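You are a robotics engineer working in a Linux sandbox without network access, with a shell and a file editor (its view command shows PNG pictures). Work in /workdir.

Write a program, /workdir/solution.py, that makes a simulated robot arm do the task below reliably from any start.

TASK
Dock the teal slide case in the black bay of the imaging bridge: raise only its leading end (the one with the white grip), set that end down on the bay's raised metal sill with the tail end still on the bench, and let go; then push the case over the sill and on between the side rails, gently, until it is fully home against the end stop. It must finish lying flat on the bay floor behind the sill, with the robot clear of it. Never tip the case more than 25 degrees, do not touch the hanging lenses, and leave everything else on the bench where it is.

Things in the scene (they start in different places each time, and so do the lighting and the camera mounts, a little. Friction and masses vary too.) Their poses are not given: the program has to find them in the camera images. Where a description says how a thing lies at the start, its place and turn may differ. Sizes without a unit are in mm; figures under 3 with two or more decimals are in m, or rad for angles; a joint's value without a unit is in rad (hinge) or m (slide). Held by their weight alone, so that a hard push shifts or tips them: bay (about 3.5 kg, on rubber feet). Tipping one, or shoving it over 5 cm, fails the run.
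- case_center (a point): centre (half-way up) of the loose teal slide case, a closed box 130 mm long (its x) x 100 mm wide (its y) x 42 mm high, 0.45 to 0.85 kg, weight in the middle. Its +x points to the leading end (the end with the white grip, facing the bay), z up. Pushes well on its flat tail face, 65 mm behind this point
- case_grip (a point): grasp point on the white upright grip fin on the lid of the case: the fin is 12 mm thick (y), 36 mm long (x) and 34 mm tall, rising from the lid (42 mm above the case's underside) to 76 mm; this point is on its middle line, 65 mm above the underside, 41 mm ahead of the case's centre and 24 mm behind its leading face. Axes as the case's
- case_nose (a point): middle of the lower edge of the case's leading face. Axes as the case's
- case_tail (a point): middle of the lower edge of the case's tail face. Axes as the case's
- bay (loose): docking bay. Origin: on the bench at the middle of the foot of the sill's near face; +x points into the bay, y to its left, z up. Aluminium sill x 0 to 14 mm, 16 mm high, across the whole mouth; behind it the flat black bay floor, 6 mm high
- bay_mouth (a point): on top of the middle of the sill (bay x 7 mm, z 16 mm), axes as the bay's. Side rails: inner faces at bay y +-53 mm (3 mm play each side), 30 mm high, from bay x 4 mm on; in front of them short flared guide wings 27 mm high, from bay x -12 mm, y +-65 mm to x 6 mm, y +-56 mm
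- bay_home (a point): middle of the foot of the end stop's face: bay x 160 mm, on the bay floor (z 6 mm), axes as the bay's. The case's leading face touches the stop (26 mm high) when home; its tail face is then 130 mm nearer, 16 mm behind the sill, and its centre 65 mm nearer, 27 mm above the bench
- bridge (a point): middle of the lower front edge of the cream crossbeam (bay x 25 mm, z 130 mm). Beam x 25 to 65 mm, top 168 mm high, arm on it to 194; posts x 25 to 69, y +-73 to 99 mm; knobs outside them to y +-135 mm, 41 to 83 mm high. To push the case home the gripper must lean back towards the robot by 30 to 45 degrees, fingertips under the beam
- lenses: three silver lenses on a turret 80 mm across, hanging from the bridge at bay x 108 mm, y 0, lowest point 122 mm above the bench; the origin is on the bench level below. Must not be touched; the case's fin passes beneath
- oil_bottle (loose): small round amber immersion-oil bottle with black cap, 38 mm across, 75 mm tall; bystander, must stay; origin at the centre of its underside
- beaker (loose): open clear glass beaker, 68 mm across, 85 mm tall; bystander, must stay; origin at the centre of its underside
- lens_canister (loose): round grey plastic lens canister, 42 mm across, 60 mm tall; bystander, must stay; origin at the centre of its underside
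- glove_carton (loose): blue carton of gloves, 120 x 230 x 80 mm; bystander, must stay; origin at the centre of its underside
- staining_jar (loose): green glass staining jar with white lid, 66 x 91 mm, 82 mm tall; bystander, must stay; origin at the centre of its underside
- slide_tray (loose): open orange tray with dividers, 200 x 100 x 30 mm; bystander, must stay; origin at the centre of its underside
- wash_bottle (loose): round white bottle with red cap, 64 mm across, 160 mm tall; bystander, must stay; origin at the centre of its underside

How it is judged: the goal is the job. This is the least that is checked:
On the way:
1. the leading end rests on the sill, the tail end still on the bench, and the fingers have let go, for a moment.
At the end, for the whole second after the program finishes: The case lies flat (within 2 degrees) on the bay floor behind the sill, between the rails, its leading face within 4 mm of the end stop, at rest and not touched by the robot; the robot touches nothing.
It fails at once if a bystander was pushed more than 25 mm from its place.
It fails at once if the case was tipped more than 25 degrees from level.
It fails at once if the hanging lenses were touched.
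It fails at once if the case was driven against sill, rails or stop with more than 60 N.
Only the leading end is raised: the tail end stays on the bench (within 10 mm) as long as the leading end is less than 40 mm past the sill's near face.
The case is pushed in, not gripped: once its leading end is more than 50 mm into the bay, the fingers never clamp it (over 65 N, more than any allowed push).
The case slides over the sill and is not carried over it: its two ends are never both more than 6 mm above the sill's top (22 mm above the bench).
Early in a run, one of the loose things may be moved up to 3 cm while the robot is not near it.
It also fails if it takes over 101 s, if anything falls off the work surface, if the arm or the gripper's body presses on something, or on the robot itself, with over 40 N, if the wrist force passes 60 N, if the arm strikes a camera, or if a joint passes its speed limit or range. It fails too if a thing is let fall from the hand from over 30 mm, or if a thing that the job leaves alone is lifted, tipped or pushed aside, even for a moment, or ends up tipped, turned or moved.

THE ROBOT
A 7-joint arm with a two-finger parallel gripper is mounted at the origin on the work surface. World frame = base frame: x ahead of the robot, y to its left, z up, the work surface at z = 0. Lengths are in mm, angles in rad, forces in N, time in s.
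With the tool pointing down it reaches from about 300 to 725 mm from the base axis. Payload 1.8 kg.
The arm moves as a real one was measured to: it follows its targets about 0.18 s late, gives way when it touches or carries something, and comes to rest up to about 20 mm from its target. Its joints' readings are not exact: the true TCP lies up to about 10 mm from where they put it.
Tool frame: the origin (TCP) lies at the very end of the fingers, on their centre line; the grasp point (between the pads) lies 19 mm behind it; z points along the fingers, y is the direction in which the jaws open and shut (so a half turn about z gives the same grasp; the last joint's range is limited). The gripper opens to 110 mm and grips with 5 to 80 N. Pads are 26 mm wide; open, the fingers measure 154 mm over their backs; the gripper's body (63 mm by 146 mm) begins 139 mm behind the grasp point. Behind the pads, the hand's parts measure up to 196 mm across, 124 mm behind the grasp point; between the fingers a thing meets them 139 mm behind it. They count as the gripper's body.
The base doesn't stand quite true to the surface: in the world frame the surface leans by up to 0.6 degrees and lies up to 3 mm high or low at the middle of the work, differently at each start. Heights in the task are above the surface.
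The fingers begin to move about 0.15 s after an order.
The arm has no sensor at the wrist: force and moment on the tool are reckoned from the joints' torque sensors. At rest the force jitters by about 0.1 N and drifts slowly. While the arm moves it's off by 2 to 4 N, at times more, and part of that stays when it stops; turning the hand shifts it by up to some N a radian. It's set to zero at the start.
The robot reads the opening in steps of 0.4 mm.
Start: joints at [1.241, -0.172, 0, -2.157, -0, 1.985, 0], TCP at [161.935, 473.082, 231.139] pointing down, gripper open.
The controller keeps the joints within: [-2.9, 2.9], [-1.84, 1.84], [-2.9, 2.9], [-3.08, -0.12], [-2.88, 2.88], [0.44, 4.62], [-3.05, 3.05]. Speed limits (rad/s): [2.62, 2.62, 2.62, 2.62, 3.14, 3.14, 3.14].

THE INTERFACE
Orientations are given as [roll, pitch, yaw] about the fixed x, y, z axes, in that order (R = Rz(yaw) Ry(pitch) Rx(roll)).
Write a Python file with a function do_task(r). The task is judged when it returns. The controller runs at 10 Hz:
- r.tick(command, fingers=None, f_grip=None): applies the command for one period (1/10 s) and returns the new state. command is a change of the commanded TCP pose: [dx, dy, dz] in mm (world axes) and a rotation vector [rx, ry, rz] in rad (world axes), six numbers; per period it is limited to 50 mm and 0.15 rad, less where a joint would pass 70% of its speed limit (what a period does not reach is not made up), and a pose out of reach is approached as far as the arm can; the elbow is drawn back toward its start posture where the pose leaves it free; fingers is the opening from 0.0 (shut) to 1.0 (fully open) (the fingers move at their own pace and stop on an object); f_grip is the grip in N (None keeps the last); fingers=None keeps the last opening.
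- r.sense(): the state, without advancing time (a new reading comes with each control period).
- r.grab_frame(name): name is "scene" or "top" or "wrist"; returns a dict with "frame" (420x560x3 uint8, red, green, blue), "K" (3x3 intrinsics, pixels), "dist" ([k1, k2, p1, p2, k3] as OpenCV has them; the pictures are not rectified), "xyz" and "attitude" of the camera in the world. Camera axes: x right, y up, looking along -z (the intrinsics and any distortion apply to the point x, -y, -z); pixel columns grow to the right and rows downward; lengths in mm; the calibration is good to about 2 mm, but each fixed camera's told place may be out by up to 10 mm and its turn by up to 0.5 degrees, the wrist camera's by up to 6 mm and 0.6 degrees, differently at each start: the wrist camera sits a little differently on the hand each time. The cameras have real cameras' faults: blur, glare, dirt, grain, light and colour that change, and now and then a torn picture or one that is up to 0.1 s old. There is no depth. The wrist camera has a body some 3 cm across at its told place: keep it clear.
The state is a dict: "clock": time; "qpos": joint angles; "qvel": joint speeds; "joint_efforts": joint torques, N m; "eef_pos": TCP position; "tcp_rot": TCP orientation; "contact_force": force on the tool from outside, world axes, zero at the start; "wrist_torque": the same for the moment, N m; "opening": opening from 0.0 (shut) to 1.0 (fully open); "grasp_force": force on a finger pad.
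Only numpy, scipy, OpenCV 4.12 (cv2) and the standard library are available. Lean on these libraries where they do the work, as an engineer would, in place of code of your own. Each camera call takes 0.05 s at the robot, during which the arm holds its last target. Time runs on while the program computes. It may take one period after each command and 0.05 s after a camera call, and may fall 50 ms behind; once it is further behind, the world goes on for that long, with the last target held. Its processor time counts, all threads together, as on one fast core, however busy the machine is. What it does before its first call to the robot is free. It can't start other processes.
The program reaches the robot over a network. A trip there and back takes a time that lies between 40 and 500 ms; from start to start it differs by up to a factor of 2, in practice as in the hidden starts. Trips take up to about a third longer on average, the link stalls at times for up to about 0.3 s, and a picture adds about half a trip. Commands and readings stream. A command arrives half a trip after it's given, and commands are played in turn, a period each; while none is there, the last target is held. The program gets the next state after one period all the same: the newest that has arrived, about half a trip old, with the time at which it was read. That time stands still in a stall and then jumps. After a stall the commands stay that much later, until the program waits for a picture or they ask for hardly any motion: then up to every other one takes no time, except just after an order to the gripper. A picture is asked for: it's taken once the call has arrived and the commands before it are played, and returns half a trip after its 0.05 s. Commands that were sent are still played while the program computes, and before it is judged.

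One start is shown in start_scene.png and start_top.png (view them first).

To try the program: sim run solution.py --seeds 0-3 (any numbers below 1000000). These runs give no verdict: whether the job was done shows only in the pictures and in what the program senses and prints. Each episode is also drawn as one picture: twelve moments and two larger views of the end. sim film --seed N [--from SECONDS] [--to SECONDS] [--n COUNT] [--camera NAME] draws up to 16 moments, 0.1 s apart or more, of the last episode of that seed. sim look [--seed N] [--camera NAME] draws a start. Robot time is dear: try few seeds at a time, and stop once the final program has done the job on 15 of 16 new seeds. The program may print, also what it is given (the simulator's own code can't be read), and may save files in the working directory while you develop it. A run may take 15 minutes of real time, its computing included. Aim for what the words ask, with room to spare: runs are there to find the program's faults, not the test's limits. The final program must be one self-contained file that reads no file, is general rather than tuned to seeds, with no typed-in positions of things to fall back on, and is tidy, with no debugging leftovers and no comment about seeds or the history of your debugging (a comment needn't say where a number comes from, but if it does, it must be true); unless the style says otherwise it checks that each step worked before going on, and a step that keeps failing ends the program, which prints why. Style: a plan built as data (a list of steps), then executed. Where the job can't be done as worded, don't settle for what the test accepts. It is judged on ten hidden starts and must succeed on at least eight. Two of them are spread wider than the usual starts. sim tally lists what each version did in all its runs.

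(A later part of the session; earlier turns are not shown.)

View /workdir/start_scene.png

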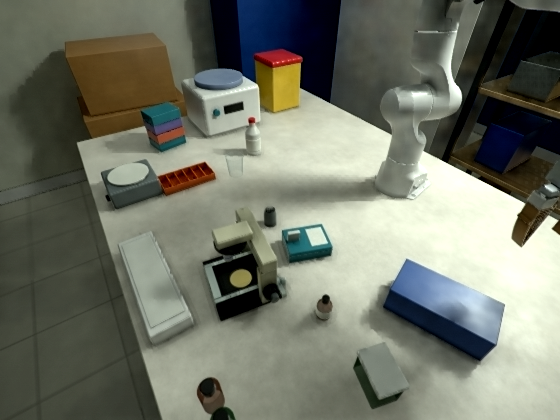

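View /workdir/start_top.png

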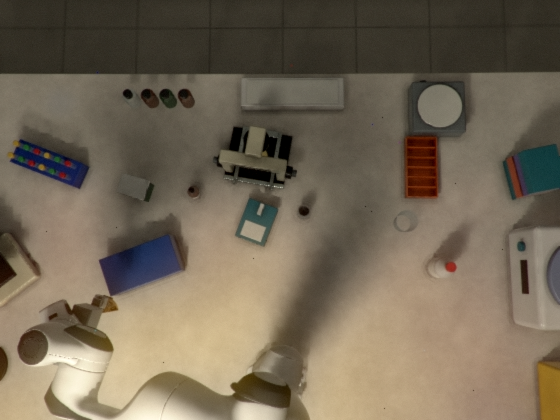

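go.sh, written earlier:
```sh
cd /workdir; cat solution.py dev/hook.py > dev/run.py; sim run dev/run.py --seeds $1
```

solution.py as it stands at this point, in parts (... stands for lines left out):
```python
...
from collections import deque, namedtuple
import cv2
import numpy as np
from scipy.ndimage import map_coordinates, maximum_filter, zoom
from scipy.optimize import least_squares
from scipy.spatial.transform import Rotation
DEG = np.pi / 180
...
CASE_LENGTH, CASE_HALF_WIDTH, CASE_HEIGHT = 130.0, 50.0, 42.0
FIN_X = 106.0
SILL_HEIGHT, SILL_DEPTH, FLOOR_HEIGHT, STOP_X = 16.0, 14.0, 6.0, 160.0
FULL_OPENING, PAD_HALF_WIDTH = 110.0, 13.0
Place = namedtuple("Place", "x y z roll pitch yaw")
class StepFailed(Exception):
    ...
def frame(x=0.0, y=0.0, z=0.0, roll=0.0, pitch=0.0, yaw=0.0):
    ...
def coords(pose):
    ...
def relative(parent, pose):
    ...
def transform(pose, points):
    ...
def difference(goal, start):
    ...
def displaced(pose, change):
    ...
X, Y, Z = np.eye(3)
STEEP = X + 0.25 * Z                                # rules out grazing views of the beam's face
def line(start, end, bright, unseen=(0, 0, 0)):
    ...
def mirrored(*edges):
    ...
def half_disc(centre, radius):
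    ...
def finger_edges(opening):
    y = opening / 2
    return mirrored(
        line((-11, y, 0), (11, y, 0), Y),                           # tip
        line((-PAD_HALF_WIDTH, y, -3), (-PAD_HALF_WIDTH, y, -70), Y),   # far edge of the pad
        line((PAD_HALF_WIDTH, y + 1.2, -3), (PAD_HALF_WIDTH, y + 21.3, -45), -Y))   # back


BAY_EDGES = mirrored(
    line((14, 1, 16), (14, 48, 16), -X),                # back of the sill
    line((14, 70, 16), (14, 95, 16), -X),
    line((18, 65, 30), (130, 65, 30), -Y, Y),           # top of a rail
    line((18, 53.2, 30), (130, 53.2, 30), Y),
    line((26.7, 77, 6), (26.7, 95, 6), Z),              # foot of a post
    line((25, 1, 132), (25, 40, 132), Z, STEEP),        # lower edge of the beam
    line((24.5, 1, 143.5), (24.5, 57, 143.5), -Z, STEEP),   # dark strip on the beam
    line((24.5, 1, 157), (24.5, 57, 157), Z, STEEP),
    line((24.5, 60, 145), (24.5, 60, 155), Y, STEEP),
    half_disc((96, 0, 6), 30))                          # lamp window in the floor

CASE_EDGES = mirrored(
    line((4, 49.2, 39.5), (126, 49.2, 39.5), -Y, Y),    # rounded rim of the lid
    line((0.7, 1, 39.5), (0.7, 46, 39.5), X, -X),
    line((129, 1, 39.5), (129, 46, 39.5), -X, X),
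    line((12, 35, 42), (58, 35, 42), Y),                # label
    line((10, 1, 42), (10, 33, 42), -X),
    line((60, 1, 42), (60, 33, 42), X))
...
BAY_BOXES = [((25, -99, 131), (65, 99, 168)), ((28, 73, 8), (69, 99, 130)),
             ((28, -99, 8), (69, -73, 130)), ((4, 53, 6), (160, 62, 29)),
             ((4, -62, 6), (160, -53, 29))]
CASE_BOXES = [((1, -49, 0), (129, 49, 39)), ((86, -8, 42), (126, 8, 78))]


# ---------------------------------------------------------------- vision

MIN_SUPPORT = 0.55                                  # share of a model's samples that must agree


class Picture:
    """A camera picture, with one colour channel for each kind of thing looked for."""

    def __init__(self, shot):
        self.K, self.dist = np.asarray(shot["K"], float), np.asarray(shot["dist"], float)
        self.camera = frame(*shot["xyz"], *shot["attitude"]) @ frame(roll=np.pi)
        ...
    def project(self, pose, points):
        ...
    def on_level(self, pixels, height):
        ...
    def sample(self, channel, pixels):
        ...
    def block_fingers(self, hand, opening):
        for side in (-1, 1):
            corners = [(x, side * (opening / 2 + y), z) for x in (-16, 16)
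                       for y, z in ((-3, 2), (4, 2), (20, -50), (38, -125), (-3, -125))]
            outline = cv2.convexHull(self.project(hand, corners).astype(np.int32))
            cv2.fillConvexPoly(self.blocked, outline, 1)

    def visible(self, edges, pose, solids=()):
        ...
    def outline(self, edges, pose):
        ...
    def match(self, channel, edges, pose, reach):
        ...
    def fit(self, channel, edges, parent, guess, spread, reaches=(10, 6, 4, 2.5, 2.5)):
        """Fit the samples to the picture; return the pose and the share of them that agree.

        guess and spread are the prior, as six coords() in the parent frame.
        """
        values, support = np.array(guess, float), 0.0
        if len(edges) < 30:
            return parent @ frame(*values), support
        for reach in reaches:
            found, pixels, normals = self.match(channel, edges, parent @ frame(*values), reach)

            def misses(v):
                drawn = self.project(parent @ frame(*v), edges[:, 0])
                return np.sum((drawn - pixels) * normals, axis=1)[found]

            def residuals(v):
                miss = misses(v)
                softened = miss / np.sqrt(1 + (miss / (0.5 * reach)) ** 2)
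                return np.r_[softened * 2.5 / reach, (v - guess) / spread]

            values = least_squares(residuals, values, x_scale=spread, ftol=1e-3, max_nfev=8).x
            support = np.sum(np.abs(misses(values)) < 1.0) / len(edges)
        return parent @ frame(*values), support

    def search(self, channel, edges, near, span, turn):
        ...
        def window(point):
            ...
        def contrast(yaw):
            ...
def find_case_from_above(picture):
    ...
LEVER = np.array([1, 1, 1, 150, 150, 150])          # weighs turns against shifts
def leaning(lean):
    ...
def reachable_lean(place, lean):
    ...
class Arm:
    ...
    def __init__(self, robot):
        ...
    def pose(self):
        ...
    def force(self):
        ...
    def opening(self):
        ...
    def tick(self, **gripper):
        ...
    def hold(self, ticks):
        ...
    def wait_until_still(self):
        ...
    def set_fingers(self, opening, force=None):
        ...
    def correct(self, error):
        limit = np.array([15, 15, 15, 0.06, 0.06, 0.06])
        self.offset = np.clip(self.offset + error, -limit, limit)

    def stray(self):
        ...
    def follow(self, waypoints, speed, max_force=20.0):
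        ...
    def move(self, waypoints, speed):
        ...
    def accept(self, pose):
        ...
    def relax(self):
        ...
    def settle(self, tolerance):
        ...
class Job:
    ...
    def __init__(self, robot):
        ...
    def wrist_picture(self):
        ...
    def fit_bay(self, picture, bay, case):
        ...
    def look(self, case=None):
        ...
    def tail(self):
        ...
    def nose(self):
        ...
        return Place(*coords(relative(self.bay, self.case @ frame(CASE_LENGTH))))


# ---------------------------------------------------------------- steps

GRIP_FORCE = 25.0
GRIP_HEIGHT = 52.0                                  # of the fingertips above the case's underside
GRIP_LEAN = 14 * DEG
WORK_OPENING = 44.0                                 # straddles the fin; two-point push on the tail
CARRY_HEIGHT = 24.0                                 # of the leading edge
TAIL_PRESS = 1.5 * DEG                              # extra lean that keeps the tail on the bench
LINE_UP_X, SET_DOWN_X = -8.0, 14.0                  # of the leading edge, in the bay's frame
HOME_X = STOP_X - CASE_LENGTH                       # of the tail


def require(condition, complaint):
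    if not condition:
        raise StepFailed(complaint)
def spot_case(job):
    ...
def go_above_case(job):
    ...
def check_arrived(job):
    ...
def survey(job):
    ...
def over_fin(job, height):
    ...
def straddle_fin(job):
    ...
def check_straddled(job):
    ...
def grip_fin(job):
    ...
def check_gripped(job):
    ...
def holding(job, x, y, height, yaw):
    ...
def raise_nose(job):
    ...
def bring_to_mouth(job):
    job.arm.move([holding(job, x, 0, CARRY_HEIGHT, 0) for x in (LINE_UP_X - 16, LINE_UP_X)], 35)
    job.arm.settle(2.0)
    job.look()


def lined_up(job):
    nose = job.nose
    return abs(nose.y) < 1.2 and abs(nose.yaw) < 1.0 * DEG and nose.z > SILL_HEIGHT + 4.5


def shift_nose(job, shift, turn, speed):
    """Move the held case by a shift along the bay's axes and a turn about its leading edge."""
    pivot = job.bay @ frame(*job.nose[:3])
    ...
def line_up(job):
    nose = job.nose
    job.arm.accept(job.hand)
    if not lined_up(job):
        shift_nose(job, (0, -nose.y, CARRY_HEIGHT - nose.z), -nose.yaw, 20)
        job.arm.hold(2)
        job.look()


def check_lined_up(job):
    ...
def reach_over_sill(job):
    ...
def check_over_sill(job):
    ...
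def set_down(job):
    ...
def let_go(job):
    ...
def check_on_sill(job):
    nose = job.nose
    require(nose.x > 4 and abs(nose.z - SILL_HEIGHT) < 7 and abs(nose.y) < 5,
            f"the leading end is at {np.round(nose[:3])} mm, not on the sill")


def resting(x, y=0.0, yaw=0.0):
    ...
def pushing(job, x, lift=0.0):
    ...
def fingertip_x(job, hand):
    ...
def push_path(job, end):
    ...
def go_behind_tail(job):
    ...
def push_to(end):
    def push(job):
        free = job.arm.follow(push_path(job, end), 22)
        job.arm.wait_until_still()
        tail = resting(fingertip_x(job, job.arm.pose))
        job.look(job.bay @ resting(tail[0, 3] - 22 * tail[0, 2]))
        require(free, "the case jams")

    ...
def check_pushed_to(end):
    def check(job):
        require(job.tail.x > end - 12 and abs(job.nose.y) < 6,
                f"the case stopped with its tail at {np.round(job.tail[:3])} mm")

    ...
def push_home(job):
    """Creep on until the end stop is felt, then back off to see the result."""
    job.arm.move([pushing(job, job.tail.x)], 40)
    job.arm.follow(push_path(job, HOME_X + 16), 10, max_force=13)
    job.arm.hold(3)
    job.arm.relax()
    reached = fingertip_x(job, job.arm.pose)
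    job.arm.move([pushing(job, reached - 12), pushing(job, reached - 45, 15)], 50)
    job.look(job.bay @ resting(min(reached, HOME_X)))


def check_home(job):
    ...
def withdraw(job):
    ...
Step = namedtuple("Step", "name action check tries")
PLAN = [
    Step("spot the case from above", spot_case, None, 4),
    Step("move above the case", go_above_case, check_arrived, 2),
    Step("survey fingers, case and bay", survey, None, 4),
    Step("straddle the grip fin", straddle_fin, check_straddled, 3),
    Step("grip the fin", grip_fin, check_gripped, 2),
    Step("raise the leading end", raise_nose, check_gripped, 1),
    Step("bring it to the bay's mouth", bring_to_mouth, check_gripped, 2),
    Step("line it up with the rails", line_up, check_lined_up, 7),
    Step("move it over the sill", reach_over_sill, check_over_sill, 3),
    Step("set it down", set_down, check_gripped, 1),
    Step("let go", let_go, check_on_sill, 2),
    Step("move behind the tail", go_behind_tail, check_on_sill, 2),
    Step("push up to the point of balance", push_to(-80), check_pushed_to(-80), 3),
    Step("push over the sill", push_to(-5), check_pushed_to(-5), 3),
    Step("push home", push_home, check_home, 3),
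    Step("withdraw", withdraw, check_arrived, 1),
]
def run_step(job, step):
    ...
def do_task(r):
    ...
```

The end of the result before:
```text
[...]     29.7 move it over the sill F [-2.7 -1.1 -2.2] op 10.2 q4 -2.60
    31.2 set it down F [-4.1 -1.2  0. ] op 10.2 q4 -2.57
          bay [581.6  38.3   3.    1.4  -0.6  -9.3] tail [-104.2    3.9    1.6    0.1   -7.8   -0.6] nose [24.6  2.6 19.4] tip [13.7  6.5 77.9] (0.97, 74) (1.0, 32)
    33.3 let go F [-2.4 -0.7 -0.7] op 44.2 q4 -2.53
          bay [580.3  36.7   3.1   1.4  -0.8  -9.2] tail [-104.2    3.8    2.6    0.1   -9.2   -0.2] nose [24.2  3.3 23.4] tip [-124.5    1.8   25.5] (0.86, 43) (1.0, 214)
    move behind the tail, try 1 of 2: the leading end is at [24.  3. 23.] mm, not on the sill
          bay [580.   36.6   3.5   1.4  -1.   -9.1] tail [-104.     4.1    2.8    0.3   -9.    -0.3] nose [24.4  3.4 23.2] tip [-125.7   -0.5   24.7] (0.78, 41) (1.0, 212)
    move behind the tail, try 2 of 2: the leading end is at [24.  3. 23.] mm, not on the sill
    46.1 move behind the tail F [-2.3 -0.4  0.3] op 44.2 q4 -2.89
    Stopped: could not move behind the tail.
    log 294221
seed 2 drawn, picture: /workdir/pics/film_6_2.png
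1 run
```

```bash
cd /workdir; cat > dev/show.py <<'E'
import sys;sys.path.insert(0,'.')
from solution import *
import pickle
L=pickle.load(open('dev/r_%s.pkl'%sys.argv[1],'rb'));ims=[]
for sh in L['p'][2:]:
    if sh['name']!='wrist':continue
    p=Picture(sh);im=sh['frame'][...,::-1].copy()
    for ch,e,pose,cam,a in sh.get('fits',[]):
        p.camera=cam
        if len(e) and 'survey' not in sh['step']:
            for q in p.project(pose,e[:,0]):cv2.circle(im,tuple(np.rint(q).astype(int).tolist()),0,(0,0,255),-1)
    cv2.putText(im,sh['step'],(5,410),0,.6,(0,255,255),1);ims.append(im)
if len(sys.argv)>2:ims=[ims[int(i)] for i in sys.argv[2].split(',')]
while len(ims)%3:ims.append(ims[0]*0)
cv2.imwrite('dev/a.png',np.vstack([np.hstack(ims[i:i+3]) for i in range(0,len(ims),3)]))
E
cat > dev/tr.py <<'E'
import sys;sys.path.insert(0,'.')
from solution import *
import pickle
np.set_printoptions(precision=1,suppress=True,linewidth=220)
L=pickle.load(open('dev/r_%s.pkl'%sys.argv[1],'rb'));D=np.array([1,1,1,1/DEG,1/DEG,1/DEG])
for st,s,t,o,b in L['t'][::int(sys.argv[4])]:
    if float(sys.argv[2])<=s['clock']<=float(sys.argv[3]):
        c=lambda h:coords(relative(b,h@frame(13,roll=np.pi)))*D
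        print('%.1f'%s['clock'],st[:9],'tgt',c(t)[[0,1,2,4]],'is',c(frame(*s['eef_pos'],*s['tcp_rot'])),'off',o*D,'F',s['contact_force'],'%.0f'%(s['opening']*110))
E
python3 dev/show.py 294221; python3 dev/tr.py 294221 16 34 2
```

View /workdir/dev/a.png

View /workdir/pics/film_6_2.png

```text
16.5 raise the tgt [-57.8   0.1  59.  -15. ] is [-55.1   1.2  59.1  -0.8 -14.  -16.6] off [ 7.9  0.7  0.7  0.2 -1.1 -0.6] F [-3.8 -0.5  1.8] 10
16.7 raise the tgt [-58.4   0.8  61.6 -17. ] is [-55.1   1.2  59.1  -0.8 -14.  -16.6] off [ 7.6  0.5  0.5  0.2 -1.1 -0.6] F [-3.7 -0.7  1.8] 10
16.9 raise the tgt [-59.    1.6  64.2 -19. ] is [-55.    1.1  59.2  -0.8 -14.1 -16.6] off [ 7.2  0.4  0.4  0.2 -1.1 -0.6] F [-3.7 -0.3 -0.1] 10
17.1 raise the tgt [-60.9   2.2  67.8 -20.8] is [-53.3   1.   59.4  -1.  -15.1 -16.6] off [ 6.8  0.3  0.2  0.3 -1.1 -0.6] F [-4.  -0.9  2.1] 10
17.3 raise the tgt [-63.    2.7  71.3 -22.5] is [-50.3   2.1  59.9  -0.9 -17.2 -16.7] off [ 6.   0.3  0.2  0.3 -1.1 -0.6] F [-3.9 -0.9  2.6] 10
17.5 raise the tgt [-65.1   3.3  74.7 -24.3] is [-50.2   2.4  60.5  -0.7 -19.3 -16.8] off [ 4.8  0.3  0.4  0.4 -1.1 -0.6] F [-1.6 -1.3 -0.2] 10
17.7 raise the tgt [-67.    3.9  77.6 -25.7] is [-51.    2.5  62.   -0.5 -21.  -16.8] off [ 3.6  0.4  0.9  0.6 -1.  -0.6] F [-0.8 -1.4  0.5] 10
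17.9 bring it  tgt [-66.7   3.8  78.1 -26. ] is [-53.    3.1  65.4  -0.5 -22.7 -16.9] off [ 2.4  0.4  1.2  0.7 -0.8 -0.5] F [-1.2 -0.9  0.1] 10
18.1 bring it  tgt [-63.6   3.3  78.1 -26. ] is [-55.7   3.9  69.7  -0.3 -24.5 -16.9] off [ 1.3  0.5  1.6  0.9 -0.6 -0.5] F [-0.5 -1.1  1.1] 10
18.3 bring it  tgt [-60.    2.6  78.1 -26. ] is [-58.5   4.3  73.5  -0.1 -25.7 -17.1] off [ 0.2  0.5  1.8  1.1 -0.4 -0.4] F [ 0.1 -0.3  1. ] 10
18.5 bring it  tgt [-56.3   2.   78.1 -26. ] is [-59.9   4.6  75.2   0.2 -25.9 -17.1] off [-0.7  0.5  2.   1.2 -0.2 -0.4] F [-0.6 -0.2  0.5] 10
18.7 bring it  tgt [-52.7   1.3  78.1 -26. ] is [-59.7   5.3  74.9   0.6 -25.8 -16.3] off [-1.5  0.5  2.1  1.2 -0.1 -0.4] F [-0.4 -0.4  0. ] 10
18.9 bring it  tgt [-49.1   0.6  78.1 -26. ] is [-59.2   6.2  74.3   0.7 -25.6 -14. ] off [-2.2  0.2  2.5  1.1 -0.1 -0.3] F [-1.2  1.4 -0.8] 10
19.0 bring it  tgt [-45.5  -0.   78.1 -26. ] is [-58.8   5.8  74.2   0.7 -25.6 -13.1] off [-2.6 -0.2  3.1  1.1 -0.1 -0.2] F [-1.9  1.8 -0.9] 10
19.3 bring it  tgt [-41.9  -0.7  78.1 -26. ] is [-56.2   2.7  74.3   0.5 -25.3  -9.5] off [-2.7 -0.5  3.6  1.  -0.2 -0.2] F [-1.7  0.9 -1.3] 10
19.5 bring it  tgt [-35.6  -0.8  78.1 -26. ] is [-55.1   0.8  74.5   0.4 -25.2  -8.2] off [-2.6 -0.6  4.1  0.9 -0.2 -0.3] F [-1.1  0.8 -2.5] 10
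19.7 bring it  tgt [-28.7  -0.8  78.1 -26. ] is [-54.    1.4  75.1   0.3 -25.2  -6.4] off [-2.3 -0.6  4.6  0.8 -0.3 -0.3] F [-2.6  0.4 -2.3] 10
19.9 bring it  tgt [-25.3  -0.8  78.1 -26. ] is [-51.5  -0.8  76.1   0.2 -25.2  -4.1] off [-1.8 -0.7  5.   0.8 -0.4 -0.4] F [-1.8  0.4 -3.1] 10
20.1 bring it  tgt [-25.3  -0.8  78.1 -26. ] is [-48.8  -3.3  76.4   0.2 -25.1  -2.5] off [-1.8 -0.7  5.   0.8 -0.4 -0.4] F [-2.4 -0.3 -3.3] 10
20.3 bring it  tgt [-25.3  -0.8  78.1 -26. ] is [-47.5  -4.3  75.7   0.3 -25.   -2.3] off [-1.8 -0.7  5.   0.8 -0.4 -0.4] F [-3.2  0.  -3.1] 10
20.5 bring it  tgt [-25.3  -0.8  78.1 -26. ] is [-44.   -6.2  75.5   0.2 -25.   -2.3] off [-1.8 -0.7  5.   0.8 -0.4 -0.4] F [-2.2 -0.1 -2.9] 10
20.7 bring it  tgt [-25.3  -0.8  78.1 -26. ] is [-40.7  -7.2  75.2   0.1 -25.1  -2.4] off [-1.8 -0.7  5.   0.8 -0.4 -0.4] F [-2.3 -0.6 -3. ] 10
20.9 bring it  tgt [-25.3  -0.8  78.1 -26. ] is [-40.3  -7.2  74.8   0.1 -25.1  -2.3] off [-1.8 -0.7  5.   0.8 -0.4 -0.4] F [-2.8 -0.7 -2.6] 10
21.1 bring it  tgt [-25.3  -0.8  78.1 -26. ] is [-40.2  -7.1  74.8   0.1 -25.1  -2.3] off [12.4  2.5  8.1  0.6 -1.3  0.8] F [-2.8 -0.4 -2.7] 10
21.3 bring it  tgt [-25.3  -0.8  78.1 -26. ] is [-40.2  -7.1  74.8   0.  -25.1  -2.3] off [12.4  2.5  8.1  0.6 -1.3  0.8] F [-2.8 -0.5 -2.7] 10
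21.5 bring it  tgt [-25.3  -0.8  78.1 -26. ] is [-40.2  -7.1  74.8   0.  -25.   -2.3] off [12.4  2.5  8.1  0.6 -1.3  0.8] F [-2.8 -0.5 -2.5] 10
21.7 bring it  tgt [-25.3  -0.8  78.1 -26. ] is [-35.6  -4.9  76.7   0.1 -25.4  -1.8] off [12.4  2.5  8.1  0.6 -1.3  0.8] F [-2.7 -1.  -2.1] 10
21.9 bring it  tgt [-25.3  -0.8  78.1 -26. ] is [-28.   -2.7  77.7   0.2 -25.7  -1.5] off [12.4  2.5  8.1  0.6 -1.3  0.8] F [-1.7 -2.3 -3. ] 10
22.1 bring it  tgt [-25.3  -0.8  78.1 -26. ] is [-26.9  -2.5  76.6   0.2 -25.6  -1.5] off [12.4  2.5  8.1  0.6 -1.3  0.8] F [-1.7 -2.8 -2.8] 10
22.3 bring it  tgt [-25.3  -0.8  78.1 -26. ] is [-26.9  -2.5  76.6   0.2 -25.6  -1.5] off [12.4  2.5  8.1  0.6 -1.3  0.8] F [-1.9 -2.3 -2.5] 10
22.5 bring it  tgt [-25.3  -0.8  78.1 -26. ] is [-26.9  -2.5  76.6   0.2 -25.6  -1.5] off [12.4  2.5  8.1  0.6 -1.3  0.8] F [-2.  -2.7 -2.4] 10
23.6 line it u tgt [-26.2  -3.7  77.4 -25.8] is [-26.2  -4.2  77.2  -0.3 -25.8  -1.4] off [14.3  3.7  9.6  0.5 -1.7  1.2] F [-2.1 -2.8 -2.4] 10
23.8 line it u tgt [-26.2  -1.4  78.2 -25.8] is [-26.2  -4.2  77.2  -0.3 -25.8  -1.4] off [14.3  3.7  9.6  0.5 -1.7  1.2] F [-2.2 -2.6 -2.3] 10
24.0 line it u tgt [-26.2   0.   78.6 -25.8] is [-26.2  -4.2  77.2  -0.3 -25.8  -1.4] off [14.3  3.7  9.6  0.5 -1.7  1.2] F [-2.2 -2.6 -2.4] 10
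24.2 line it u tgt [-26.2   0.   78.6 -25.8] is [-26.1  -3.8  77.4  -0.4 -25.8  -1.3] off [14.3  3.7  9.6  0.5 -1.7  1.2] F [-1.7 -2.6 -2.2] 10
24.4 line it u tgt [-26.2   0.   78.6 -25.8] is [-25.8  -2.3  77.8  -0.5 -25.9  -0.8] off [14.3  3.7  9.6  0.5 -1.7  1.2] F [-1.6 -2.9 -2.2] 10
24.6 line it u tgt [-26.2   0.   78.6 -25.8] is [-25.6  -1.3  78.1  -0.6 -25.9  -0.6] off [14.3  3.7  9.6  0.5 -1.7  1.2] F [-1.4 -2.8 -2.3] 10
25.5 line it u tgt [-25.6  -0.2  78.9 -25.9] is [-25.6  -1.1  78.3  -0.6 -25.9  -0.4] off [13.9  4.9 10.   0.8 -1.6  0.9] F [-1.6 -3.1 -2.2] 10
25.7 line it u tgt [-25.6   0.2  79.2 -25.9] is [-25.6  -1.1  78.3  -0.6 -25.9  -0.4] off [13.9  4.9 10.   0.8 -1.6  0.9] F [-1.6 -3.1 -2.2] 10
25.9 line it u tgt [-25.6   0.2  79.2 -25.9] is [-25.5  -1.   78.4  -0.6 -25.9  -0.4] off [13.9  4.9 10.   0.8 -1.6  0.9] F [-1.4 -3.3 -2.4] 10
26.1 line it u tgt [-25.6   0.2  79.2 -25.9] is [-25.4  -0.3  78.6  -0.6 -25.9  -0.4] off [13.9  4.9 10.   0.8 -1.6  0.9] F [-1.  -3.4 -2.5] 10
27.0 move it o tgt [-24.6   0.5  78.8 -25.9] is [-25.3   0.5  78.8  -0.6 -25.9  -0.4] off [13.5  4.8 10.4  0.7 -1.6  0.8] F [-1.7 -3.8 -2.8] 10
27.2 move it o tgt [-21.4   0.4  78.8 -25.9] is [-25.3   0.5  78.8  -0.6 -25.9  -0.4] off [13.5  4.8 10.4  0.7 -1.6  0.8] F [-1.8 -3.8 -2.7] 10
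27.4 move it o tgt [-17.6   0.4  78.8 -25.9] is [-25.3   0.5  78.8  -0.6 -25.9  -0.4] off [13.5  4.8 10.4  0.7 -1.6  0.8] F [-1.7 -3.8 -2.9] 10
27.6 move it o tgt [-13.7   0.3  78.8 -25.9] is [-25.2   0.5  78.9  -0.5 -25.9  -0.4] off [13.5  4.8 10.4  0.7 -1.6  0.8] F [-2.  -3.5 -3. ] 10
27.8 move it o tgt [ -9.9   0.2  78.8 -25.9] is [-23.5   0.9  79.2  -0.5 -25.9  -0.5] off [13.5  4.8 10.4  0.7 -1.6  0.8] F [-2.6 -2.6 -3.1] 10
28.0 move it o tgt [ -6.    0.2  78.8 -25.9] is [-20.    1.3  79.3  -0.4 -25.9  -0.5] off [13.5  4.7 10.3  0.7 -1.6  0.8] F [-1.9 -0.8 -3.4] 10
28.2 move it o tgt [ -2.2   0.1  78.8 -25.9] is [-15.8   1.9  79.3  -0.3 -26.   -0.5] off [13.5  4.5 10.3  0.7 -1.6  0.8] F [-2.7 -1.  -2.7] 10
28.4 move it o tgt [ -0.2   0.1  78.8 -25.9] is [-11.8   2.4  79.3  -0.3 -26.   -0.5] off [13.4  4.3 10.2  0.6 -1.5  0.8] F [-2.2 -1.2 -3.1] 10
28.6 move it o tgt [ -0.2   0.1  78.8 -25.9] is [ -8.    2.9  79.3  -0.2 -26.   -0.5] off [13.4  4.3 10.2  0.6 -1.5  0.8] F [-1.6 -1.4 -2.7] 10
28.8 move it o tgt [ -0.2   0.1  78.8 -25.9] is [ -4.4   3.3  79.2  -0.1 -26.   -0.5] off [13.4  4.3 10.2  0.6 -1.5  0.8] F [-1.7 -1.9 -1.8] 10
29.0 move it o tgt [ -0.2   0.1  78.8 -25.9] is [ -2.1   3.2  78.8  -0.1 -26.   -0.5] off [13.4  4.3 10.2  0.6 -1.5  0.8] F [-2.2 -1.1 -2.7] 10
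30.0 set it do tgt [ -0.2   2.4  77.8 -25.7] is [ -0.8   2.1  79.1  -0.1 -26.2  -0.5] off [13.8  1.7  9.9  0.3 -1.3  0.7] F [-2.7 -1.2 -2.3] 10
30.2 set it do tgt [  1.3   2.4  75.6 -24.5] is [ -0.8   2.1  79.1  -0.1 -26.2  -0.5] off [13.7  1.8  9.9  0.3 -1.3  0.7] F [-2.7 -1.  -2.2] 10
30.4 set it do tgt [  2.8   2.4  73.3 -23.4] is [ -0.7   2.2  79.   -0.1 -26.2  -0.5] off [13.7  1.8  9.9  0.3 -1.3  0.7] F [-2.8 -1.1 -2.1] 10
30.6 set it do tgt [  4.3   2.4  71.  -22.3] is [  0.3   2.6  78.3   0.2 -25.8  -0.5] off [13.7  1.9  9.9  0.3 -1.3  0.7] F [-2.9 -1.6 -3.1] 10
30.8 set it do tgt [  5.6   2.4  69.1 -21.3] is [  3.3   2.9  77.7   0.6 -25.2  -0.5] off [13.5  1.8  9.8  0.2 -1.3  0.7] F [-2.7 -0.9 -1.8] 10
31.0 set it do tgt [  5.8   2.4  68.7 -21.1] is [  6.4   2.8  77.9   0.7 -24.5  -0.5] off [13.3  1.8  9.7  0.2 -1.3  0.7] F [-3.7 -1.6 -0.9] 10
31.2 set it do tgt [  5.8   2.4  68.7 -21.1] is [  8.7   2.6  77.9   0.6 -23.6  -0.5] off [13.3  1.8  9.7  0.2 -1.3  0.7] F [-4.1 -1.2  0. ] 10
31.4 let go tgt [  5.8   2.4  68.7 -21.1] is [ 10.6   2.6  77.9   0.5 -23.   -0.4] off [13.3  1.8  9.7  0.2 -1.3  0.7] F [-4.  -1.3  0.5] 10
31.6 let go tgt [  5.8   2.4  68.7 -21.1] is [ 11.    2.6  77.9   0.4 -22.8  -0.4] off [13.3  1.8  9.7  0.2 -1.3  0.7] F [-4.  -1.1  0.5] 10
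31.8 let go tgt [  5.8   2.4  68.7 -21.1] is [ 11.    2.6  77.9   0.4 -22.8  -0.4] off [13.3  1.8  9.7  0.2 -1.3  0.7] F [-1.9 -1.1 -1.2] 13
32.0 let go tgt [  5.8   2.4  68.7 -21.1] is [ 13.7   5.5  78.8   0.5 -22.9  -0.4] off [13.3  1.8  9.7  0.2 -1.3  0.7] F [-2.2 -0.7 -0.7] 43
32.2 let go tgt [  5.8   2.4  68.7 -21.1] is [ 14.5   6.1  78.4   0.5 -22.9  -0.4] off [13.3  1.8  9.7  0.2 -1.3  0.7] F [-2.1 -0.7 -0.9] 44
32.4 let go tgt [  5.8   2.4  68.7 -21.1] is [ 14.6   5.8  78.1   0.5 -22.9  -0.4] off [13.3  1.8  9.7  0.2 -1.3  0.7] F [-2.  -0.7 -0.8] 44
32.5 let go tgt [  5.8   2.4  68.7 -21.1] is [ 14.6   5.8  78.1   0.5 -22.9  -0.4] off [13.3  1.8  9.7  0.2 -1.3  0.7] F [-2.2 -0.7 -0.8] 44
33.4 move behi tgt [  4.9   3.1  70.4 -21.2] is [ 13.7   6.5  77.9   0.5 -22.9  -0.4] off [13.3  1.8  9.7  0.2 -1.3  0.7] F [-2.3 -0.9 -0.8] 44
33.6 move behi tgt [  5.    3.3  79.9 -21.2] is [ 13.7   6.5  77.9   0.5 -22.9  -0.4] off [13.3  1.8  9.7  0.2 -1.3  0.7] F [-2.4 -1.  -0.8] 44
33.8 move behi tgt [  5.2   3.7  97.1 -21.2] is [ 13.7   6.5  77.9   0.5 -22.9  -0.4] off [13.3  1.8  9.7  0.2 -1.3  0.7] F [-2.4 -0.7 -0.7] 44
```

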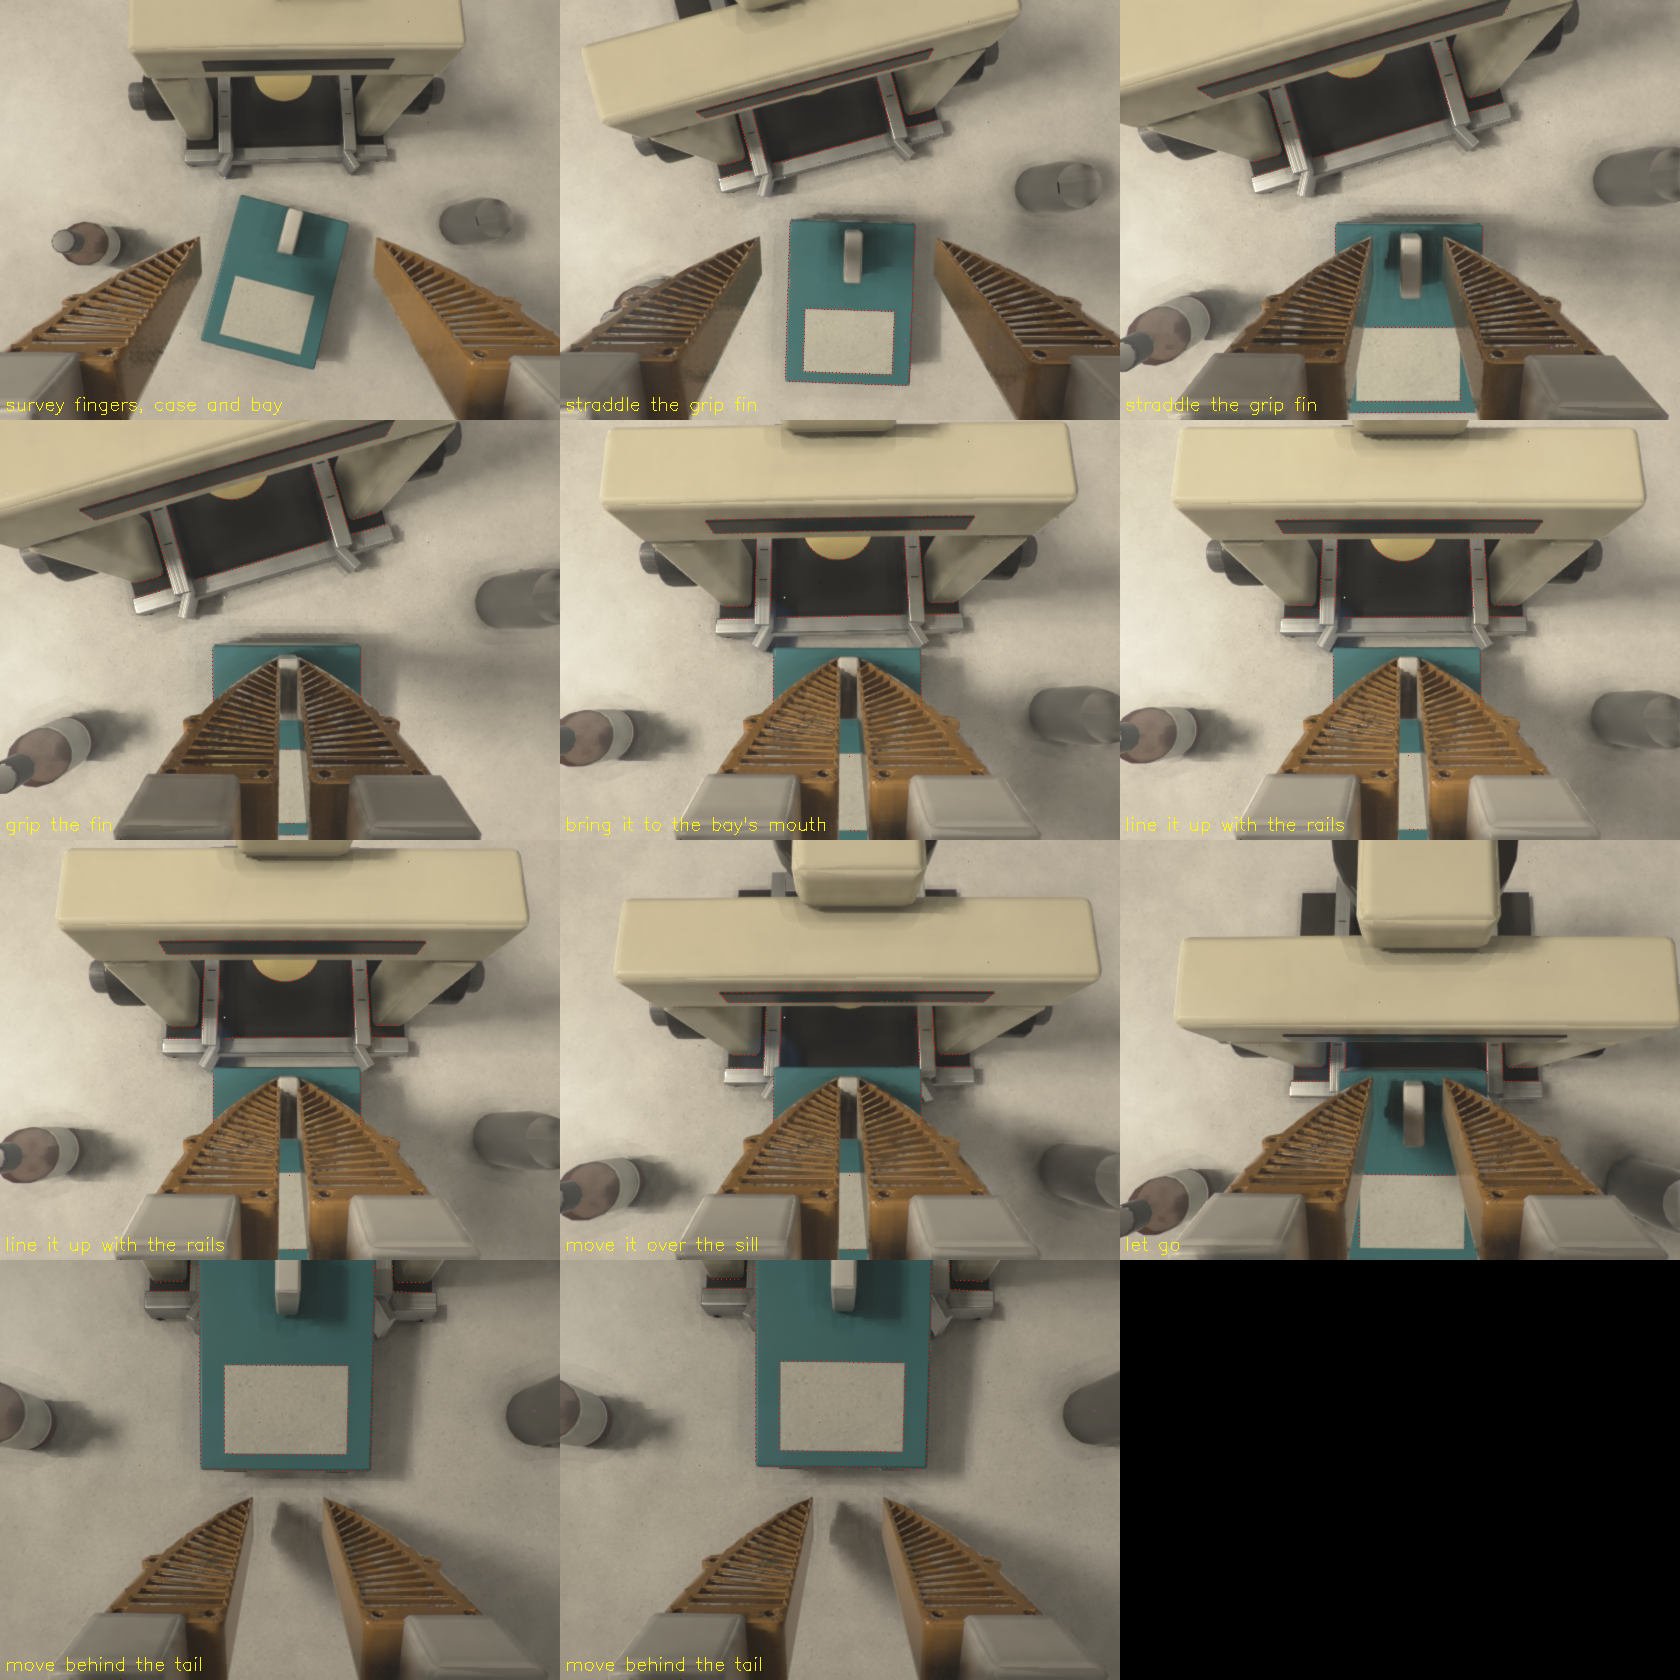

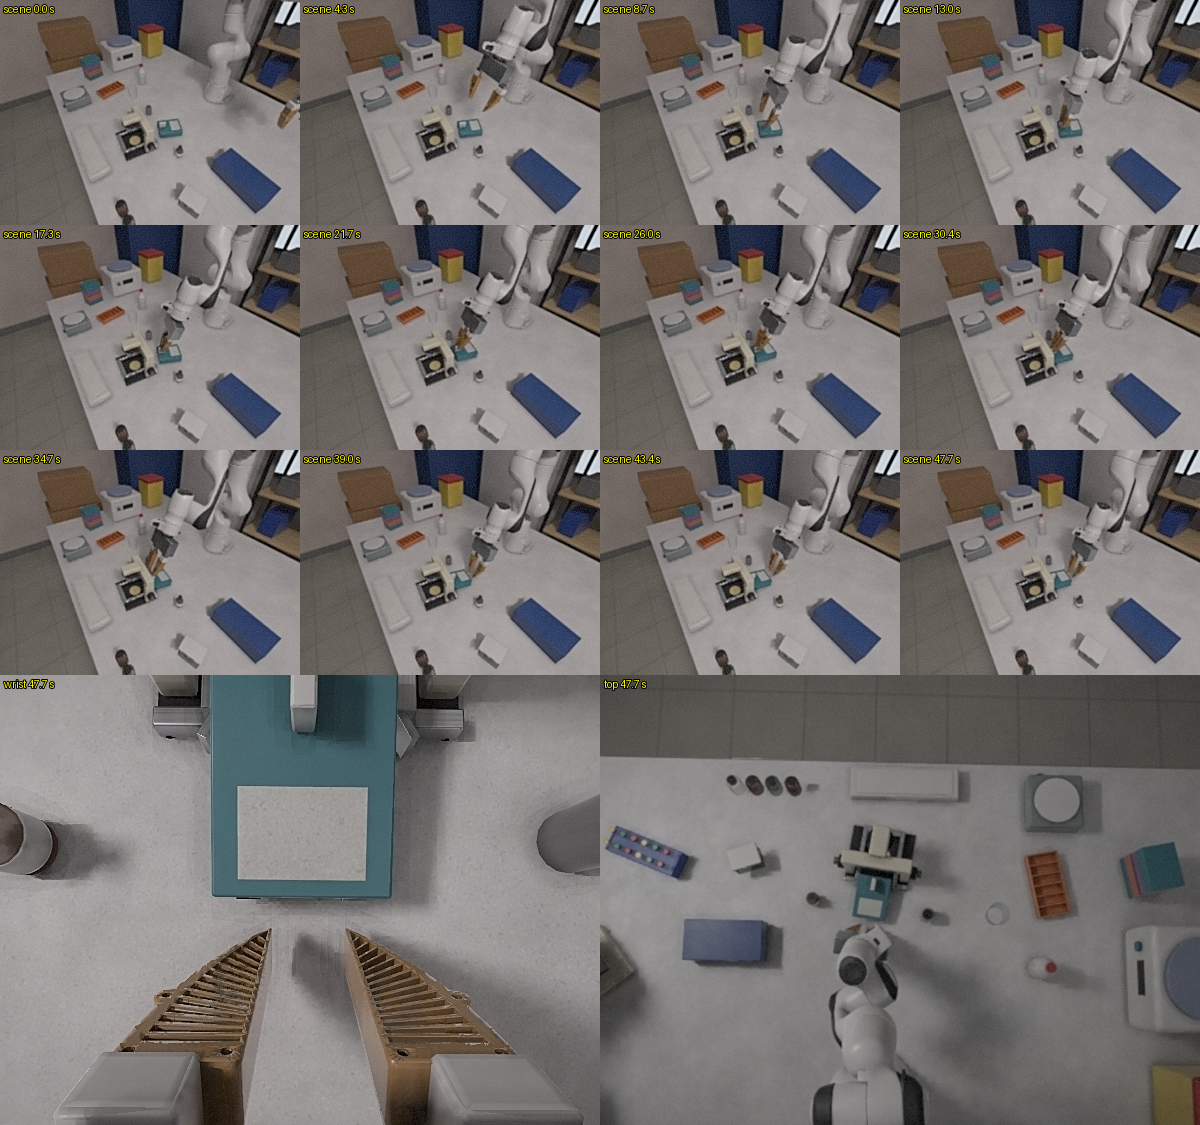

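```bash
cd /workdir; export OMP_NUM_THREADS=1; python3 - <<'E'
s=open('solution.py').read()
def rep(a,b):
    global s
    assert s.count(a)==1,a
    s=s.replace(a,b)
rep("((-3, 2), (4, 2), (20, -50), (38, -125), (-3, -125))","((-1, 1), (3, 1), (26, -48), (40, -125), (-1, -125))")
rep("for x in (-16, 16)","for x in (-14.5, 14.5)")
rep("(129, 46, 39.5), -X, X)","(129, 46, 39.5), -X, X - 0.06 * Z)")
rep("len(edges) < 30","len(edges) < MIN_SAMPLES")
rep("must agree\n","must agree\nMIN_SAMPLES = 20\n")
rep("GRIP_LEAN = 14","GRIP_LEAN = 18")
rep("CARRY_HEIGHT = 24.0","CARRY_HEIGHT = 26.0")
rep("LINE_UP_X, SET_DOWN_X = -8.0, 14.0                  ","NEAR_X, LINE_UP_X, SET_DOWN_X = -22.0, -2.0, 12.0   ")
rep("[holding(job, x, 0, CARRY_HEIGHT, 0) for x in (LINE_UP_X - 16, LINE_UP_X)], 35)\n    job.arm.settle(2.0)","[holding(job, NEAR_X, 0, CARRY_HEIGHT, 0)], 30)\n    job.arm.settle(3.0)")
rep("return abs(nose.y) < 1.2 and abs(nose.yaw) < 1.0 * DEG and nose.z > SILL_HEIGHT + 4.5","return (nose.x > LINE_UP_X - 5 and abs(nose.y) < 1.3 and abs(nose.yaw) < 1.3 * DEG\n            and abs(nose.z - CARRY_HEIGHT) < 3)")
rep('''    nose = job.nose
    job.arm.accept(job.hand)
    if not lined_up(job):
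        shift_nose(job, (0, -nose.y, CARRY_HEIGHT - nose.z), -nose.yaw, 20)
        job.arm.hold(2)
        job.look()
''','''    """Correct while creeping forward, when the tail's friction resists a side step least."""
    nose = job.nose
    job.arm.accept(job.hand)
    shift_nose(job, (0.65 * (LINE_UP_X - nose.x), -nose.y, CARRY_HEIGHT - nose.z), -nose.yaw, 20)
    job.arm.hold(2)
    job.look()
''')
rep("[15, 15, 15, 0.06","[25, 25, 25, 0.06")
rep("abs(nose.z - SILL_HEIGHT) < 7 and abs(nose.y) < 5","abs(nose.pitch - coords(resting(job.tail.x))[4]) < 2.5 * DEG")
rep("HOME_X + 16), 10, max_force=13","HOME_X + 30), 14, max_force=13")
rep("job.arm.move([pushing(job, job.tail.x)], 40)\n    job.arm.follow","job.arm.follow")
rep("job.tail.x > end - 12","job.tail.x > end - 20")
open('solution.py','w').write(s)
E
sh dev/go.sh 2-3
```

```text
seed 2: ran (42.48 s, 0.91 s of it while the program computed)
  peaks (forces smoothed over 0.04 s; joint_speed as a share of its limit): {'wrist_N': 7.98, 'joint_speed': 0.23}
  printed:
    0.0 spot the case from above F [0. 0. 0.] op 110.0 q4 -2.16
    5.5 move above the case F [-2.4 -0.7  1. ] op 110.0 q4 -2.75
    6.6 survey fingers, case and bay F [-1.9 -1.   0.3] op 110.0 q4 -2.75 (0.96, 110) (1.0, 251) (0.47, 251) (0.44, 251) (0.39, 233) (1.0, 290) (0.47, 268) (0.22, 223) (0.43, 322)
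          bay [582.4  36.7   3.9   1.   -0.9  -9.5] tail [-174.8   34.5    2.5   -0.8    0.2  -16.8] nose [-50.3  -3.    2.1] tip [-56.7   4.7 105.6] (1.0, 256) (1.0, 258)
          bay [581.5  37.2   3.3   1.1  -1.   -9.4] tail [-174.8   34.1    2.8   -0.8    0.3  -16.7] nose [-50.3  -3.2   2.2] tip [-57.5  -0.7  60.2] (1.0, 266) (1.0, 107)
    14.2 straddle the grip fin F [-1.4 -0.9 -0.4] op 44.2 q4 -2.61
          bay [581.5  37.2   3.2   1.1  -0.9  -9.4] tail [-174.3   34.9    2.    -0.8   -0.6  -17.1] nose [-50.1  -3.3   3.2] tip [-56.7  -1.   59. ] (1.0, 267) (1.0, 69)
    16.7 grip the fin F [-3.1 -0.1  1.1] op 10.2 q4 -2.61
    18.3 raise the leading end F [-1.8 -0.7  1.3] op 10.2 q4 -2.65
          bay [579.1  39.    1.5   1.4  -0.5  -9.2] tail [-146.9   -4.9   -2.3   -0.7  -13.1    0.4] nose [-20.2  -4.1  27.1] tip [-38.   -4.   80.5] (0.91, 346) (0.91, 70)
    24.5 bring it to the bay's mouth F [-2.8 -0.9 -2.4] op 10.2 q4 -2.66
          bay [579.   39.2   1.4   1.4  -0.5  -9.2] tail [-134.3   -2.5   -3.1   -0.7  -13.5    0.7] nose [-8.  -0.9 27.3] tip [-26.   -1.   80.2] (1.0, 296) (0.91, 70)
    line it up with the rails, try 1 of 7: the leading end is -0.9 mm and 0.7 degrees off the bay's axis, 27 mm high
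          bay [579.   39.2   1.3   1.4  -0.5  -9.2] tail [-130.1   -1.2   -3.7   -0.7  -13.7    1. ] nose [-3.8  0.9 27. ] tip [-21.7   0.7  80. ] (1.0, 292) (0.91, 70)
    28.6 line it up with the rails F [-1.9 -1.7 -1.9] op 10.2 q4 -2.61
          bay [579.1  39.5   1.3   1.5  -0.5  -9.1] tail [-115.4    4.1   -4.4    0.2  -13.6   -0.4] nose [10.9  3.1 26.2] tip [-7.   3.  79.5] (1.0, 241) (0.9, 70)
    30.9 move it over the sill F [-3.3 -1.5 -1.9] op 10.2 q4 -2.57
    32.4 set it down F [-6.  -2.2  1.6] op 10.2 q4 -2.57
          bay [579.1  39.5   1.3   1.5  -0.5  -9.1] tail [-115.4    4.1    0.     0.    -7.9   -0.4] nose [13.3  3.1 17.9] tip [10.2  8.6 76.9] (0.85, 211) (0.27, 66) (0.86, 211) (0.26, 65) (0.86, 211) (0.27, 66)
    let go, try 1 of 2: the wrist camera lost sight of the case
          bay [579.1  39.5   1.3   1.5  -0.5  -9.1] tail [-115.4    4.1   -0.     0.    -7.9   -0.4] nose [13.3  3.1 17.9] tip [10.4  8.6 76.9] (0.86, 210) (0.27, 66) (0.86, 210) (0.27, 66) (0.87, 210) (0.27, 66)
    let go, try 2 of 2: the wrist camera lost sight of the case
    40.9 let go F [-1.9 -1.6 -0.3] op 44.2 q4 -2.57
    Stopped: could not let go.
    log 294221
seed 3: ran (60.77 s, 0.96 s of it while the program computed)
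  peaks (forces smoothed over 0.04 s; joint_speed as a share of its limit): {'wrist_N': 16.09, 'joint_speed': 0.7}
  printed:
    0.0 spot the case from above F [0. 0. 0.] op 110.0 q4 -2.16
    5.5 move above the case F [ 0.4 -1.1 -1.4] op 110.0 q4 -2.86
    6.4 survey fingers, case and bay F [ 1.1 -0.8 -1. ] op 110.0 q4 -2.86 (1.0, 110) (1.0, 251) (0.45, 251) (0.45, 251) (0.36, 224) (1.0, 318) (0.46, 324) (0.26, 280) (0.25, 251)
          bay [585.7 -55.8   2.9   0.4  -1.5   0.5] tail [-189.6    9.5    3.2   -0.6    0.4  -12.9] nose [-62.9 -19.5   2.3] tip [-73.  -18.  106.7] (1.0, 274) (1.0, 258)
          bay [585.1 -55.1   2.7   0.5  -1.5   0.6] tail [-189.6    9.8    3.    -0.5    0.4  -12.8] nose [-62.8 -19.    2. ] tip [-68.9 -18.6  61.5] (0.88, 285) (1.0, 107)
    12.6 straddle the grip fin F [-0.8 -1.8 -1.6] op 44.2 q4 -2.72
          bay [585.  -55.1   2.6   0.5  -1.5   0.6] tail [-189.    10.7    2.9   -0.5   -0.   -13. ] nose [-62.3 -18.4   3. ] tip [-69.1 -17.   60.3] (0.88, 286) (1.0, 67)
    14.7 grip the fin F [-0.6 -1.2 -1.4] op 10.2 q4 -2.72
    16.3 raise the leading end F [ 1.1 -2.2  0.4] op 10.2 q4 -2.87
          bay [582.  -50.7   0.7   1.2  -1.2   0.9] tail [-147.4   -0.2   -1.9   -0.9  -13.4   -1.9] nose [-21.1  -4.5  28.2] tip [-39.6  -3.6  82.6] (0.98, 326) (0.91, 70)
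    21.3 bring it to the bay's mouth F [-2.3 -1.8 -2.2] op 10.2 q4 -2.70
          bay [581.1 -50.5  -0.2   1.3  -1.1   1. ] tail [-133.5    0.5   -3.9   -1.   -13.8   -0.2] nose [-7.3 -0.  27.2] tip [-25.6   0.3  81.6] (1.0, 308) (0.9, 70)
    line it up with the rails, try 1 of 7: the leading end is -0.0 mm and -0.2 degrees off the bay's axis, 27 mm high
          bay [581.1 -50.4  -0.3   1.3  -1.1   1. ] tail [-130.1    0.3   -5.    -0.8  -13.9    0.1] nose [-4.   0.5 26.3] tip [-22.1   0.6  81.2] (0.97, 302) (0.9, 70)
    25.0 line it up with the rails F [-1.8 -0.7 -1.3] op 10.2 q4 -2.60
          bay [580.  -50.4  -1.    1.3  -0.9   1. ] tail [-112.     0.5   -4.9   -0.8  -14.3   -0.3] nose [14.  -0.2 27.2] tip [-4.6  0.2 81.8] (1.0, 242) (0.87, 70)
    27.2 move it over the sill F [-0.7 -1.3 -0.9] op 10.2 q4 -2.47
    28.9 set it down F [-2.3 -1.7  0.5] op 10.2 q4 -2.21
          bay [577.  -51.6  -2.    1.2  -0.4   0.9] tail [-102.3    1.7    3.    -0.1   -8.6    0.6] nose [26.2  3.2 22.5] tip [14.7  0.9 77.1] (0.94, 190) (0.85, 60)
    30.8 let go F [-0.  -1.2 -0.3] op 44.2 q4 -2.18
          bay [577.3 -54.8  -2.4   1.2  -0.6   0.9] tail [-102.8    2.     2.4   -0.    -9.4    0.4] nose [25.4  3.  23.6] tip [-122.8    3.6   25.5] (1.0, 38) (1.0, 209)
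    37.2 move behind the tail F [-0.2 -1.3 -0.7] op 44.2 q4 -2.50
          bay [582.1 -53.2   0.6   1.2  -0.8   1. ] tail [-86.3   3.3   1.7   0.2 -11.5  -0.4] nose [41.1  2.4 27.6] tip [-86.5  -1.1  12. ] (0.96, 71) (0.99, 215)
    41.6 push up to the point of balance F [-2.6 -2.4 -1.9] op 44.2 q4 -2.77
          bay [583.8 -51.4   0.9   1.2  -1.5   0.9] tail [-17.3   3.1  21.6  -0.1   5.   -0.4] nose [112.2   2.2  10.2] tip [-14.2   1.2  39.1] (0.65, 245) (0.99, 168)
    47.8 push over the sill F [-0.8 -2.7 -0.6] op 44.2 q4 -2.76
          bay [583.9 -51.3   1.4   1.2  -1.4   0.9] tail [30.   2.6  8.5 -0.  -0.8  0.1] nose [160.    2.8  10.2] tip [-9.9 -1.  48.3] (0.81, 300) (0.99, 108)
    56.9 push home F [ 1.2 -2.1 -1.7] op 44.2 q4 -2.76
    withdraw, try 1 of 1: the hand is 29 mm from its target
    59.1 withdraw F [-0.8 -0.9 -1.3] op 44.2 q4 -2.46
    Stopped: could not withdraw.
    log 292413
seed 2 drawn, picture: /workdir/pics/film_8_2.png
seed 3 drawn, picture: /workdir/pics/film_8_3.png
2 run
```

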